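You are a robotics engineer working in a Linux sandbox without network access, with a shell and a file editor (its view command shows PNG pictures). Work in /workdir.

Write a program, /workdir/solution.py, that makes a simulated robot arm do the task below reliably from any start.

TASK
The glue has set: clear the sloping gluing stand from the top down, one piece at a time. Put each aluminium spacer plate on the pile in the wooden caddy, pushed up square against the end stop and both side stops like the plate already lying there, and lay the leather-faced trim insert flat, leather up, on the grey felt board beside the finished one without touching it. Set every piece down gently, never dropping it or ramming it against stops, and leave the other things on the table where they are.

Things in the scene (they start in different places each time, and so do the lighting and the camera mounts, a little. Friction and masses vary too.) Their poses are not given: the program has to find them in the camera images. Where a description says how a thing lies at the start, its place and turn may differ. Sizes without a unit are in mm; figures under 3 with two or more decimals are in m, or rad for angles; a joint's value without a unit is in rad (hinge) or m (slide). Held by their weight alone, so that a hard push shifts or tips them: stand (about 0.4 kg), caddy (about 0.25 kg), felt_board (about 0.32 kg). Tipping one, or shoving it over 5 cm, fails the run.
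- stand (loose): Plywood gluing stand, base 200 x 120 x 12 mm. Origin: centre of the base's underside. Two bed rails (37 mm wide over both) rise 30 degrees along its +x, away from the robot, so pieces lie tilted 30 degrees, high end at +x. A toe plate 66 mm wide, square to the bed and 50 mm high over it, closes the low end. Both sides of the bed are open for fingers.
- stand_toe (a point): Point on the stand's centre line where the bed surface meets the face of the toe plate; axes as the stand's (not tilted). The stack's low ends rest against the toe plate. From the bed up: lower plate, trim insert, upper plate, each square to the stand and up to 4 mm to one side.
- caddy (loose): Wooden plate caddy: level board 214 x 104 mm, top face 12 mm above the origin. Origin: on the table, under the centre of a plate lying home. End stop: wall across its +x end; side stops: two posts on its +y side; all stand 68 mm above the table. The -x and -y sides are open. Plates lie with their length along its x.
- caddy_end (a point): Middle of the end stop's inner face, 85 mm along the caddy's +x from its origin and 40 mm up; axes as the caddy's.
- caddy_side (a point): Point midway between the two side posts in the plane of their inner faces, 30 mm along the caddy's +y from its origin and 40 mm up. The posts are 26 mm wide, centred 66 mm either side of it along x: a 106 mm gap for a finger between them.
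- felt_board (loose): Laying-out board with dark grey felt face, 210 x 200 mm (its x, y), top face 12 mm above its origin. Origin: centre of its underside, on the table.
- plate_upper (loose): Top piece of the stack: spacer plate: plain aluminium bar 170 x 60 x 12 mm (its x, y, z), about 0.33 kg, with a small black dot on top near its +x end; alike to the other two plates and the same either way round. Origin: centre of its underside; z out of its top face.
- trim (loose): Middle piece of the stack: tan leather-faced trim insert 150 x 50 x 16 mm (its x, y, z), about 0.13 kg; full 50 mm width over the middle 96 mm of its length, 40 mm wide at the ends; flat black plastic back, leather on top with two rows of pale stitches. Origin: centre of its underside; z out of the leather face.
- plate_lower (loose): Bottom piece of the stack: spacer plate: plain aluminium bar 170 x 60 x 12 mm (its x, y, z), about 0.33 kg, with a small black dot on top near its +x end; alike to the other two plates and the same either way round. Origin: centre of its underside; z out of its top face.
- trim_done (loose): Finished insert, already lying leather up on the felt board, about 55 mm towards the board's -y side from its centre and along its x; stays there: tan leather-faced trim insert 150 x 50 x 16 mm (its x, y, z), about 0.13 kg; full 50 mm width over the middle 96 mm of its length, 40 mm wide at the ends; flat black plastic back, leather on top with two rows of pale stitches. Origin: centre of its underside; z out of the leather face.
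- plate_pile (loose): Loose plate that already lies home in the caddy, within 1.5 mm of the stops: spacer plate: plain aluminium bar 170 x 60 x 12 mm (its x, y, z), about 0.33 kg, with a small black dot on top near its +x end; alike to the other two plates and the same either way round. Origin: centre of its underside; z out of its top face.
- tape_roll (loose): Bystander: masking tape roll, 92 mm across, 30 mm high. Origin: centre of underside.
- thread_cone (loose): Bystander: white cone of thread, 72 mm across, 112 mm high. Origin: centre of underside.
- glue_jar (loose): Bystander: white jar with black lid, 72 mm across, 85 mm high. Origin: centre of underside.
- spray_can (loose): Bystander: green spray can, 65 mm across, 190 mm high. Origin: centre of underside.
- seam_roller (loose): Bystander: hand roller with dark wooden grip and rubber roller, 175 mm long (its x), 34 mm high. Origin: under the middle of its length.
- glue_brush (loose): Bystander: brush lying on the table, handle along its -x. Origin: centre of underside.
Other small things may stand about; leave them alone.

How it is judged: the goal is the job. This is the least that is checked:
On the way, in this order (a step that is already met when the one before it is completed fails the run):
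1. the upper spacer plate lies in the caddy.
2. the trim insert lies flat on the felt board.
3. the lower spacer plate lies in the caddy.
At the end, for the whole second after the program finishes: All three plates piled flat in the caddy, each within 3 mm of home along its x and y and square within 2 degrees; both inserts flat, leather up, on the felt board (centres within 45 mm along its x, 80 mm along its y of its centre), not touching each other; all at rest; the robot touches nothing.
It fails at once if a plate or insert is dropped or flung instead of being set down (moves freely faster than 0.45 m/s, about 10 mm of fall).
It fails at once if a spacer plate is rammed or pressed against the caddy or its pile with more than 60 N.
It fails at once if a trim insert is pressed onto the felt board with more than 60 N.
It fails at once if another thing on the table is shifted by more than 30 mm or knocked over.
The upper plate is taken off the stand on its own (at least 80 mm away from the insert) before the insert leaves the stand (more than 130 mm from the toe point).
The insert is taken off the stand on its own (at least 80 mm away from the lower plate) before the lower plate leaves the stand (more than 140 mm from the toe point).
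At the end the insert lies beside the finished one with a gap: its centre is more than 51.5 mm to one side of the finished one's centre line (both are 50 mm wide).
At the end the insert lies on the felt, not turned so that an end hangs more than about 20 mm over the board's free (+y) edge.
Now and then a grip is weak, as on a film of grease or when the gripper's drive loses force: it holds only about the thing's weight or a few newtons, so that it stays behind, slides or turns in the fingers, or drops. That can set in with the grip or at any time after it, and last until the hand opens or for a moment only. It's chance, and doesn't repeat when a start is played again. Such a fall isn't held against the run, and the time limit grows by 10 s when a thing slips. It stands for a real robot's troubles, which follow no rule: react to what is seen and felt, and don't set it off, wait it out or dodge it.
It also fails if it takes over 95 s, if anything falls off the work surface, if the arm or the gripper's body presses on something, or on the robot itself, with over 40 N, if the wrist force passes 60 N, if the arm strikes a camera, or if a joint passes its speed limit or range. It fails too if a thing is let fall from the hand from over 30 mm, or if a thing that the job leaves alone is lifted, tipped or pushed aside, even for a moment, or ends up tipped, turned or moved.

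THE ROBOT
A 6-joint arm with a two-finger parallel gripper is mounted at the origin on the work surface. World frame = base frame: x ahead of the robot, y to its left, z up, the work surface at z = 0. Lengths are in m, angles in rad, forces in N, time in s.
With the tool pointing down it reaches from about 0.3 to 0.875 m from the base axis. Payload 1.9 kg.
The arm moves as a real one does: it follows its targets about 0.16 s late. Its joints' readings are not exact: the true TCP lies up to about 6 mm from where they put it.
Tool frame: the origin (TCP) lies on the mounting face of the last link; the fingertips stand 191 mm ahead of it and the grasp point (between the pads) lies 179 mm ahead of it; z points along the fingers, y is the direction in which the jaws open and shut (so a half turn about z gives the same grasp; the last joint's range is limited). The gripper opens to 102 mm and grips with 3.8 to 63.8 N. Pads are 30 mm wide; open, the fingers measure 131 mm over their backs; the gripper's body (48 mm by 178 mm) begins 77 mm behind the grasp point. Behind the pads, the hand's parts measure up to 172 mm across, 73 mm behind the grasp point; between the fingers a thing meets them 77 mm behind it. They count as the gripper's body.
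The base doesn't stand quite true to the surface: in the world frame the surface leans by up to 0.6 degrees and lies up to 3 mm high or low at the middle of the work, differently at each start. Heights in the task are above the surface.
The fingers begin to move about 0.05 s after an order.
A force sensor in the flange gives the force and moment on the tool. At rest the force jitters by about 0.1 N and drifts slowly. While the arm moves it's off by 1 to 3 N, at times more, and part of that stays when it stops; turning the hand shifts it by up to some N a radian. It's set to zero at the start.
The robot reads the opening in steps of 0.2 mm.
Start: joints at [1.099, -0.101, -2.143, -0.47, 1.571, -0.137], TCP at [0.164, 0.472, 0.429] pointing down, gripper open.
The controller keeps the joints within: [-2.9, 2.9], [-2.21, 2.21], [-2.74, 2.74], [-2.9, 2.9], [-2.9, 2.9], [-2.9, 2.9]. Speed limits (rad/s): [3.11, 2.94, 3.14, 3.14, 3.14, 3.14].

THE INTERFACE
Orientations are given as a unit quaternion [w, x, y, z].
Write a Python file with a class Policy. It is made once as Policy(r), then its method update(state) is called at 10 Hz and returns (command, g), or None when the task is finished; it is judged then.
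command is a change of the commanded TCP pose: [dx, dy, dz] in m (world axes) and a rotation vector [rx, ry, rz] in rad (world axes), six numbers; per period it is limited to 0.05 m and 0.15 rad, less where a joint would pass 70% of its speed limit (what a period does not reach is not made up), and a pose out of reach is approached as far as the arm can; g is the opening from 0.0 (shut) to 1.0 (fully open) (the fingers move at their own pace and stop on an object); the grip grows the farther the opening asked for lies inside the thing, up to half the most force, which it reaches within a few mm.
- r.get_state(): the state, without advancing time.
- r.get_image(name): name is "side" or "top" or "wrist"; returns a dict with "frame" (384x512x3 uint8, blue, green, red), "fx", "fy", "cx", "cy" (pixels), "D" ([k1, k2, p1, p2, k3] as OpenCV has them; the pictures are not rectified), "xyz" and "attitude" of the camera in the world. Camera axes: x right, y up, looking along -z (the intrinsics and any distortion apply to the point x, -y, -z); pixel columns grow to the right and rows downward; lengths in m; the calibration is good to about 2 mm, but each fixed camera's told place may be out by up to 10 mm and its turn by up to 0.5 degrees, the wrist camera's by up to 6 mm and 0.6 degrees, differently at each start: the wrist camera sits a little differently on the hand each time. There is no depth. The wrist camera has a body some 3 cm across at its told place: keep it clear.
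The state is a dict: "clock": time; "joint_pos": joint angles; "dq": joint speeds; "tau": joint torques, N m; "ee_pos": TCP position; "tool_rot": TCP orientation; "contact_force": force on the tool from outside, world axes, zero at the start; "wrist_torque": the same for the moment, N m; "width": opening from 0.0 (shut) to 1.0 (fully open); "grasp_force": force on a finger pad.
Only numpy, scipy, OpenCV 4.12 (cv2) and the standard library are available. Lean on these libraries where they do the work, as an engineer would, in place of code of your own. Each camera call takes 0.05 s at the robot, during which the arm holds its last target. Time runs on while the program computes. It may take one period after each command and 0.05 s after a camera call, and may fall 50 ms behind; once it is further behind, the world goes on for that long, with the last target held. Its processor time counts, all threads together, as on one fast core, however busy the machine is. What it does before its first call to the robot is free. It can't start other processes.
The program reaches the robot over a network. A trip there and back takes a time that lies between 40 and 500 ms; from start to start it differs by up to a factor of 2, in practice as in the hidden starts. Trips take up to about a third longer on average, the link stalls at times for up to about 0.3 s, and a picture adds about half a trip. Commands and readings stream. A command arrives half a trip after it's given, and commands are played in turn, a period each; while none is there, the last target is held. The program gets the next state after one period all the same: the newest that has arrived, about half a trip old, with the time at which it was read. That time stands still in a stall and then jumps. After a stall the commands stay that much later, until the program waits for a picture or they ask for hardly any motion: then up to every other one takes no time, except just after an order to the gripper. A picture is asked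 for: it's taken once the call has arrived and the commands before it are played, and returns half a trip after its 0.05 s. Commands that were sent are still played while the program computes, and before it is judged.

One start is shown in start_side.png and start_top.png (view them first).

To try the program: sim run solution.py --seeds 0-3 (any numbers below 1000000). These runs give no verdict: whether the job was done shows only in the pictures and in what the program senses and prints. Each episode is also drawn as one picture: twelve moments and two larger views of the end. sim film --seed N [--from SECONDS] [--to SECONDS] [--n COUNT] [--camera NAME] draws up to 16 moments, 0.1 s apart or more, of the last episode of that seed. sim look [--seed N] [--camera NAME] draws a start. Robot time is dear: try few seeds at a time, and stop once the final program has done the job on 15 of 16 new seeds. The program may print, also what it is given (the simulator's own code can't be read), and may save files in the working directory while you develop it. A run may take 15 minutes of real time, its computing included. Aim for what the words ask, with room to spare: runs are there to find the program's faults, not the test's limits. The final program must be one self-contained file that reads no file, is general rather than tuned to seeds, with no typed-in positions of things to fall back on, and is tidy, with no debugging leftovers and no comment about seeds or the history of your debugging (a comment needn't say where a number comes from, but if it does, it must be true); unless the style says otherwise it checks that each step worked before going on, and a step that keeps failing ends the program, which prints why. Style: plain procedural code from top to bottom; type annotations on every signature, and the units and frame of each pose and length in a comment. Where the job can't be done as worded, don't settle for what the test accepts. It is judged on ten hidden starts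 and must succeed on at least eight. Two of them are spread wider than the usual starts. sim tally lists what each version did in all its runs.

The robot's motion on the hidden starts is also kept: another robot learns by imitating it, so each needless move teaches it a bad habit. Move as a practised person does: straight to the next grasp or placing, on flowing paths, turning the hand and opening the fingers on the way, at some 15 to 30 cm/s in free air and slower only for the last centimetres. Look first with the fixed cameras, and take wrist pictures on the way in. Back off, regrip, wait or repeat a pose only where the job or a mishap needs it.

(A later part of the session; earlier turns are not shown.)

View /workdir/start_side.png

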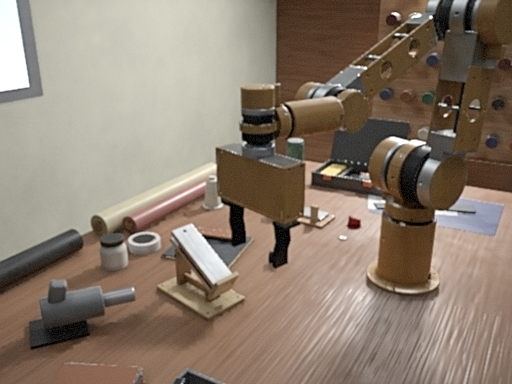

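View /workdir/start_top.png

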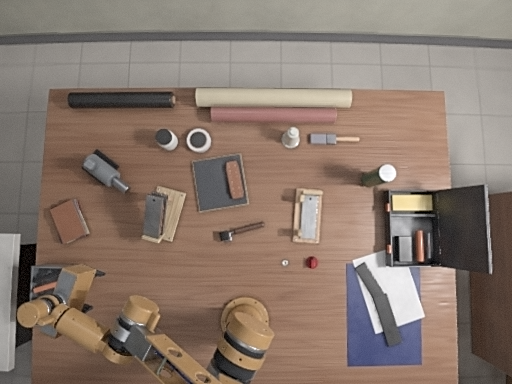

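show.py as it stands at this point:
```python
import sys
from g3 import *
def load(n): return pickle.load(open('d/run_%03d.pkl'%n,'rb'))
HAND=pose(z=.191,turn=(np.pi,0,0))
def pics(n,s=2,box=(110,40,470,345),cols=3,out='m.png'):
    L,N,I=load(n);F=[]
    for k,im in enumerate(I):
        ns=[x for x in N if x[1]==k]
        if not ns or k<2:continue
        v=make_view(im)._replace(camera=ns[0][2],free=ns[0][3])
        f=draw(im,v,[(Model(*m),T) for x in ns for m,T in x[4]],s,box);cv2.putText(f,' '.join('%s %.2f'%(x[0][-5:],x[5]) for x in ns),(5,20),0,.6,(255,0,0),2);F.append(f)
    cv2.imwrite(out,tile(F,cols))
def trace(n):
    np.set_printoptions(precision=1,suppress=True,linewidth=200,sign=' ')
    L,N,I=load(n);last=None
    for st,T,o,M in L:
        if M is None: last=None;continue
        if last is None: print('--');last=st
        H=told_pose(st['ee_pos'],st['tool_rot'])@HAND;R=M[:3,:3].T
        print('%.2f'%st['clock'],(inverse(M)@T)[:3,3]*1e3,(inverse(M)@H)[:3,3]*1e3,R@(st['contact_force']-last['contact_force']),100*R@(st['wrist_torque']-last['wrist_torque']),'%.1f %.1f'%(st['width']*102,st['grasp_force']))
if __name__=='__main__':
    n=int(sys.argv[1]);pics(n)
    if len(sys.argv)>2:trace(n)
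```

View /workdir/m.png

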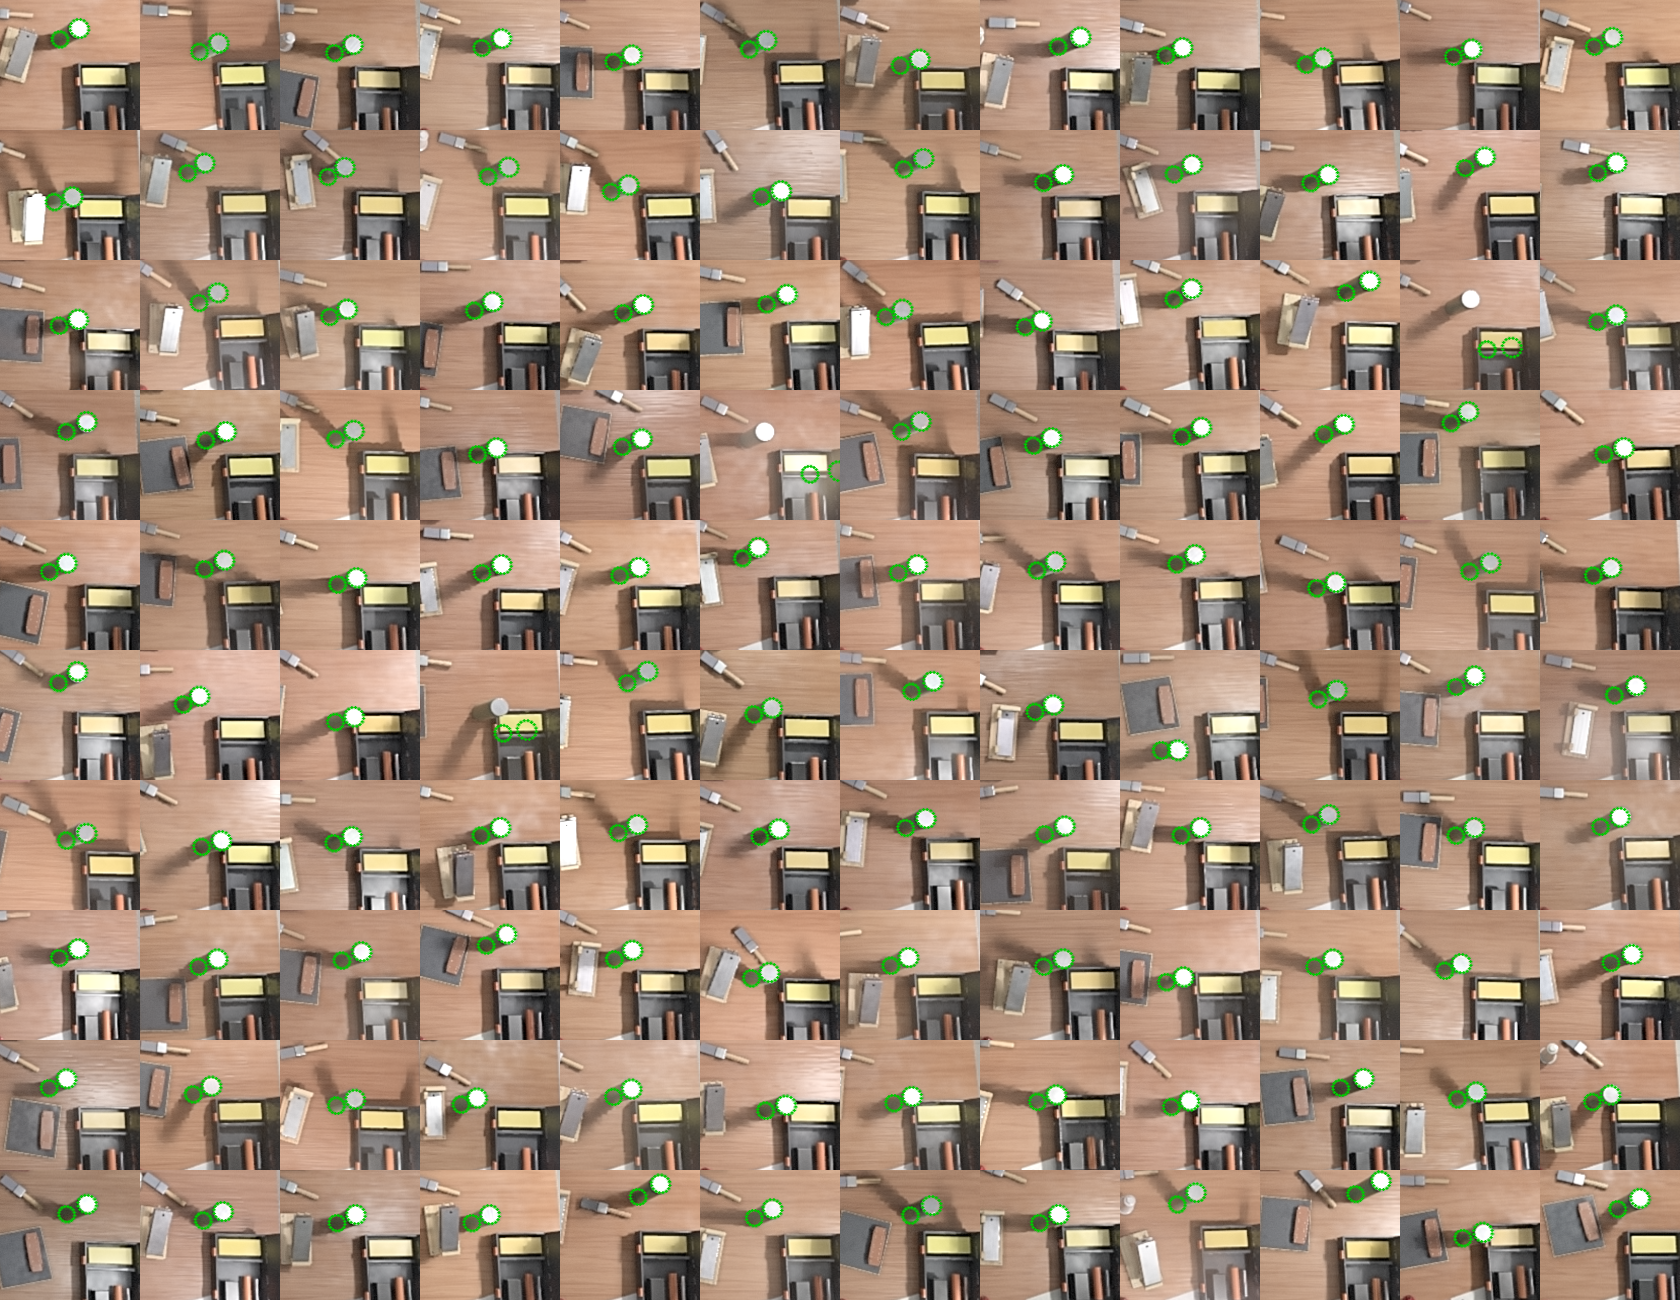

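```bash
cd /workdir; cat > low.py <<'E'
from show import *
F=[]
th=float(sys.argv[1])
for n in map(int,sys.argv[2:]):
    L,N,I=load(n)
    for x in N:
        if x[5]<th:
            im=I[x[1]];v=make_view(im)._replace(camera=x[2],free=x[3]);m,T=x[4][0]
            f=draw(im,v,[(Model(*m),T)],2,(150,50,420,335));cv2.putText(f,'%d/%d %s %.2f'%(n,x[1],x[0],x[5]),(5,20),0,.6,(255,0,0),2);F.append(f)
cv2.imwrite('m.png',tile(F[:12],4));print(len(F))
E
python3 low.py .66 2 3 4 5
```

View /workdir/m.png

```text
11
```

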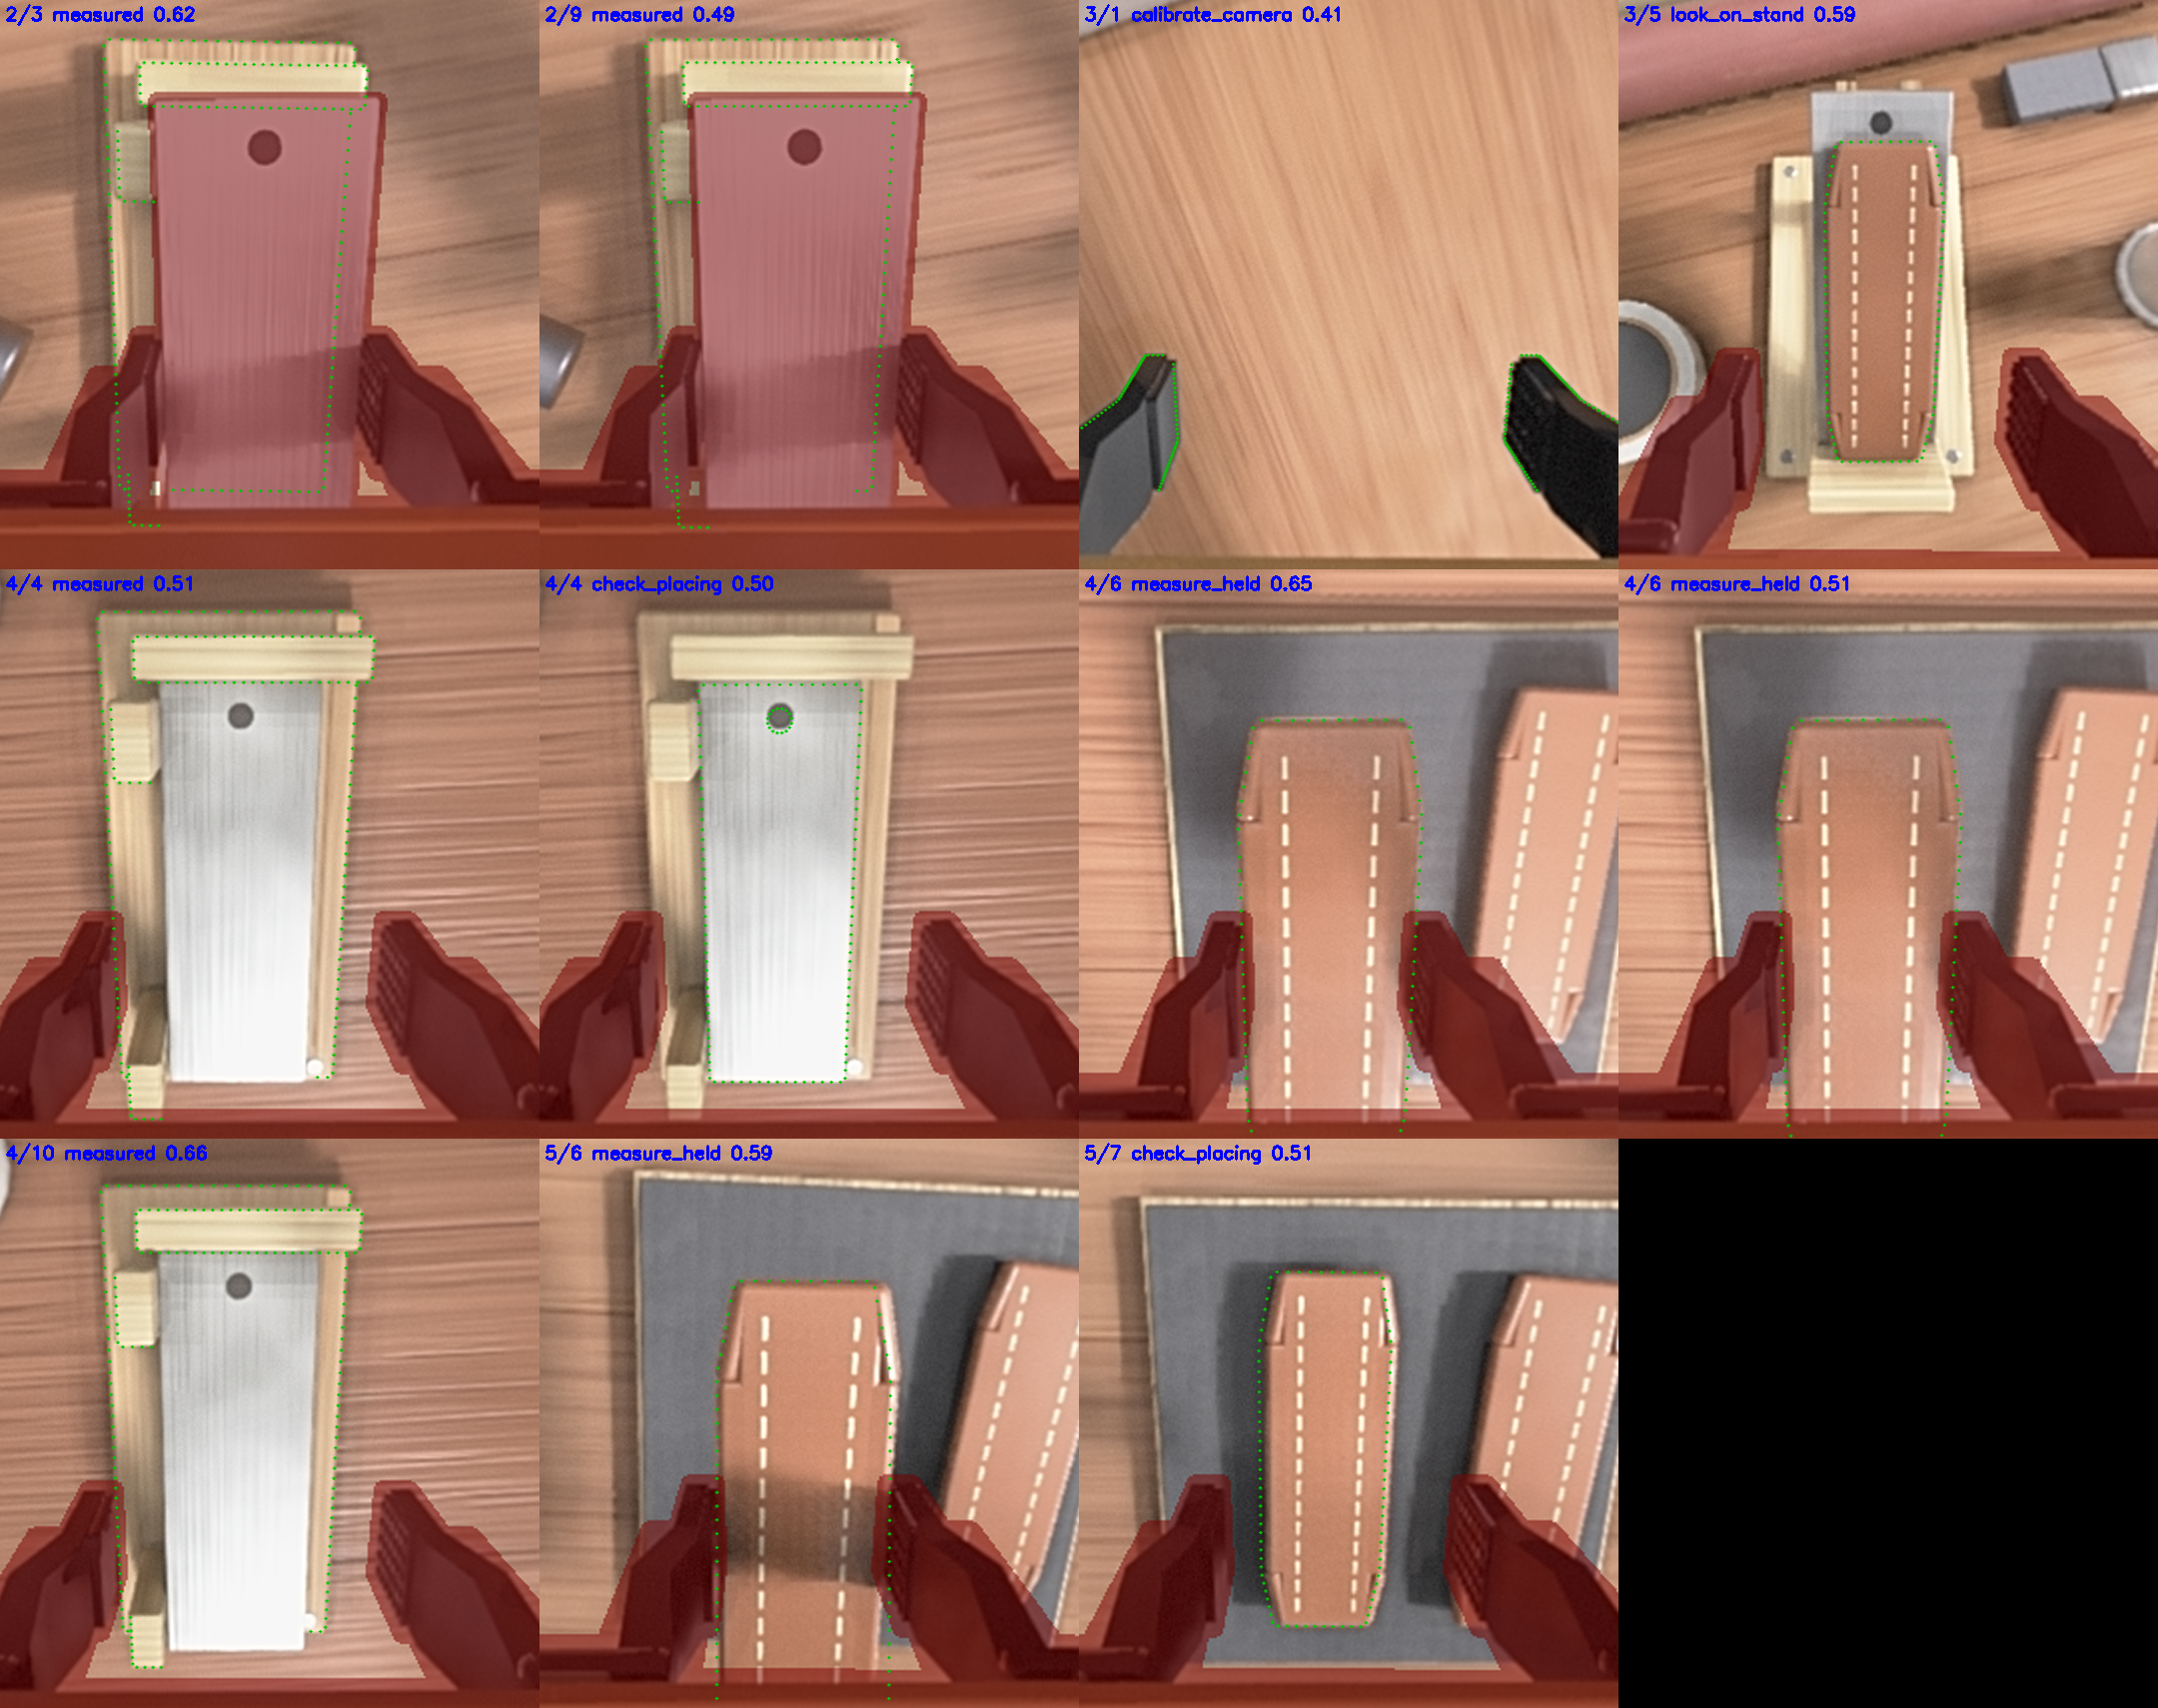

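```bash
cd /workdir; cat > b2.py <<'E'
from show import *
np.set_printoptions(precision=2)
V=[];TV=[]
for n in range(2,6):
    Lg,N,I2=load(n)
    for x in N:
        if x[0]=='check_placing' or x[0]=='look_on_stand':
            v=make_view(I2[x[1]])._replace(camera=x[2],free=x[3]);m,T=x[4][0];m=Model(*m)
            if (m.cues==TAN).all():TV.append((v,T))
            elif x[0]=='check_placing':V.append([v,T@pose(z=-(.024 if x[1]<6 else .036)),.024 if x[1]<6 else .036])
p=np.array([-100.8,111.7,-45.9,57.3, 85.4,99,-38.8,35.8, 53.6,78.7,30.3,43.7, -78.7,-53.6,30.3,43.7])+np.tile([.4,.4,1.2,1.2],4)
for it in range(8):
    R=[[] for _ in p]
    bl=[block(p[4*k:4*k+2],p[4*k+2:4*k+4],(0,12) if k==0 else (12,68),PALE if k==0 else PINE,5 if k==0 else 3) for k in range(4)];ts=[]
    for w in V:
        v,T,l=w;P=placed(pose(z=l),PLATE);M=joined(*bl,P);T,q=fit(v,M,T,(5,5,5,1,1,3));w[1]=T;ts.append(turn_of(T)[:2]/DEG)
        for k,b in enumerate(bl+[P]):
            s=unhidden(v,b._replace(solids=M.solids),T)
            if not len(s.points):continue
            e,n,wt=find_edges(v,s,T,2,False);c=pixels(projector(v)@T,s.points);m=np.sum((e-c)*n,1)/np.sum((pixels(projector(v)@T,s.points+s.outward*MM)-c)*n,1)
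            if k==4:
                if it==7: print('plate',[round(float(np.median(m[g])),2) for d in ((-1,0,0),(1,0,0),(0,-1,0),(0,1,0)) if (g:=(s.outward@d>.99)&(wt>.2)&(s.cues==GREY)).sum()>2],np.median(m[s.cues==DARK]),np.mean((m*s.outward[:,0])[s.cues==DARK])*2)
                continue
            for j,d in enumerate(((-1,0,0),(1,0,0),(0,-1,0),(0,1,0))):
                g=(s.outward@d>.99)&(wt>.2)
                if g.sum()>2:R[4*k+j].append(np.median(m[g])*sum(d))
    p+=[np.median(r) if r else 0 for r in R]
print(p,[len(r) for r in R],np.array([np.std(r) if r else 0 for r in R]),np.mean(ts,0))
# stitches
F=[]
for v,T in TV:
    xs,ys=np.meshgrid(np.arange(-80,80.1,.25),np.arange(-30,30.1,.25));uv=pixels(projector(v)@T,np.c_[xs.ravel(),ys.ravel(),0*xs.ravel()+16]*MM).reshape(*xs.shape,2).astype(np.float32)
    F.append(cv2.remap(v.cues[LIGHT],uv,None,cv2.INTER_LINEAR))
A=np.mean(F,0);py=A[:,100:540].mean(1);print([(-30+.25*i) for i in range(1,240) if py[i]>py[i-1] and py[i]>py[i+1] and py[i]>np.median(py)+.5])
cv2.imwrite('m.png',crop(cv2.cvtColor(cv2.normalize(A,None,0,255,cv2.NORM_MINMAX).astype(np.uint8),cv2.COLOR_GRAY2BGR),0,0,641,241,2,40))
E
python3 b2.py
```

View /workdir/m.png

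```text
plate [-0.51, -0.13, -0.04] 0.05208213869446528 0.045455774957322594
plate [-0.0, 0.08, -0.03] 0.11959470267043311 0.633374916071507
plate [0.3, -0.14, -0.09] 0.10908935319639249 0.4740896303022136
plate [-0.12, 0.0, -0.05] 0.2075224961589674 0.4427349399846756
plate [1.08, -0.21, -0.04] 0.3090745886063553 0.03216432330612547
plate [1.12, -0.32, -0.15] 0.3224481743523411 0.7756943593190535
plate [-0.28, -0.22, 0.03] 0.022319958118433472 0.5161238390846272
plate [-0.38, 0.0, -0.07] 0.24340391028845287 0.427667217191841
[-99.67 111.68 -45.57  58.42  85.69  98.64 -38.94  37.36  53.08  78.72  31.5   46.03 -80.06 -53.2   31.5   41.65] [4, 8, 8, 8, 6, 8, 5, 4, 8, 1, 0, 7, 3, 0, 0, 8] [0.66 0.18 0.12 0.13 0.09 0.57 0.5  0.64 0.35 0.   0.   0.69 0.25 0.   0.   0.65] [-3.22  0.81]
[-26.75, -12.0, 12.0]
```

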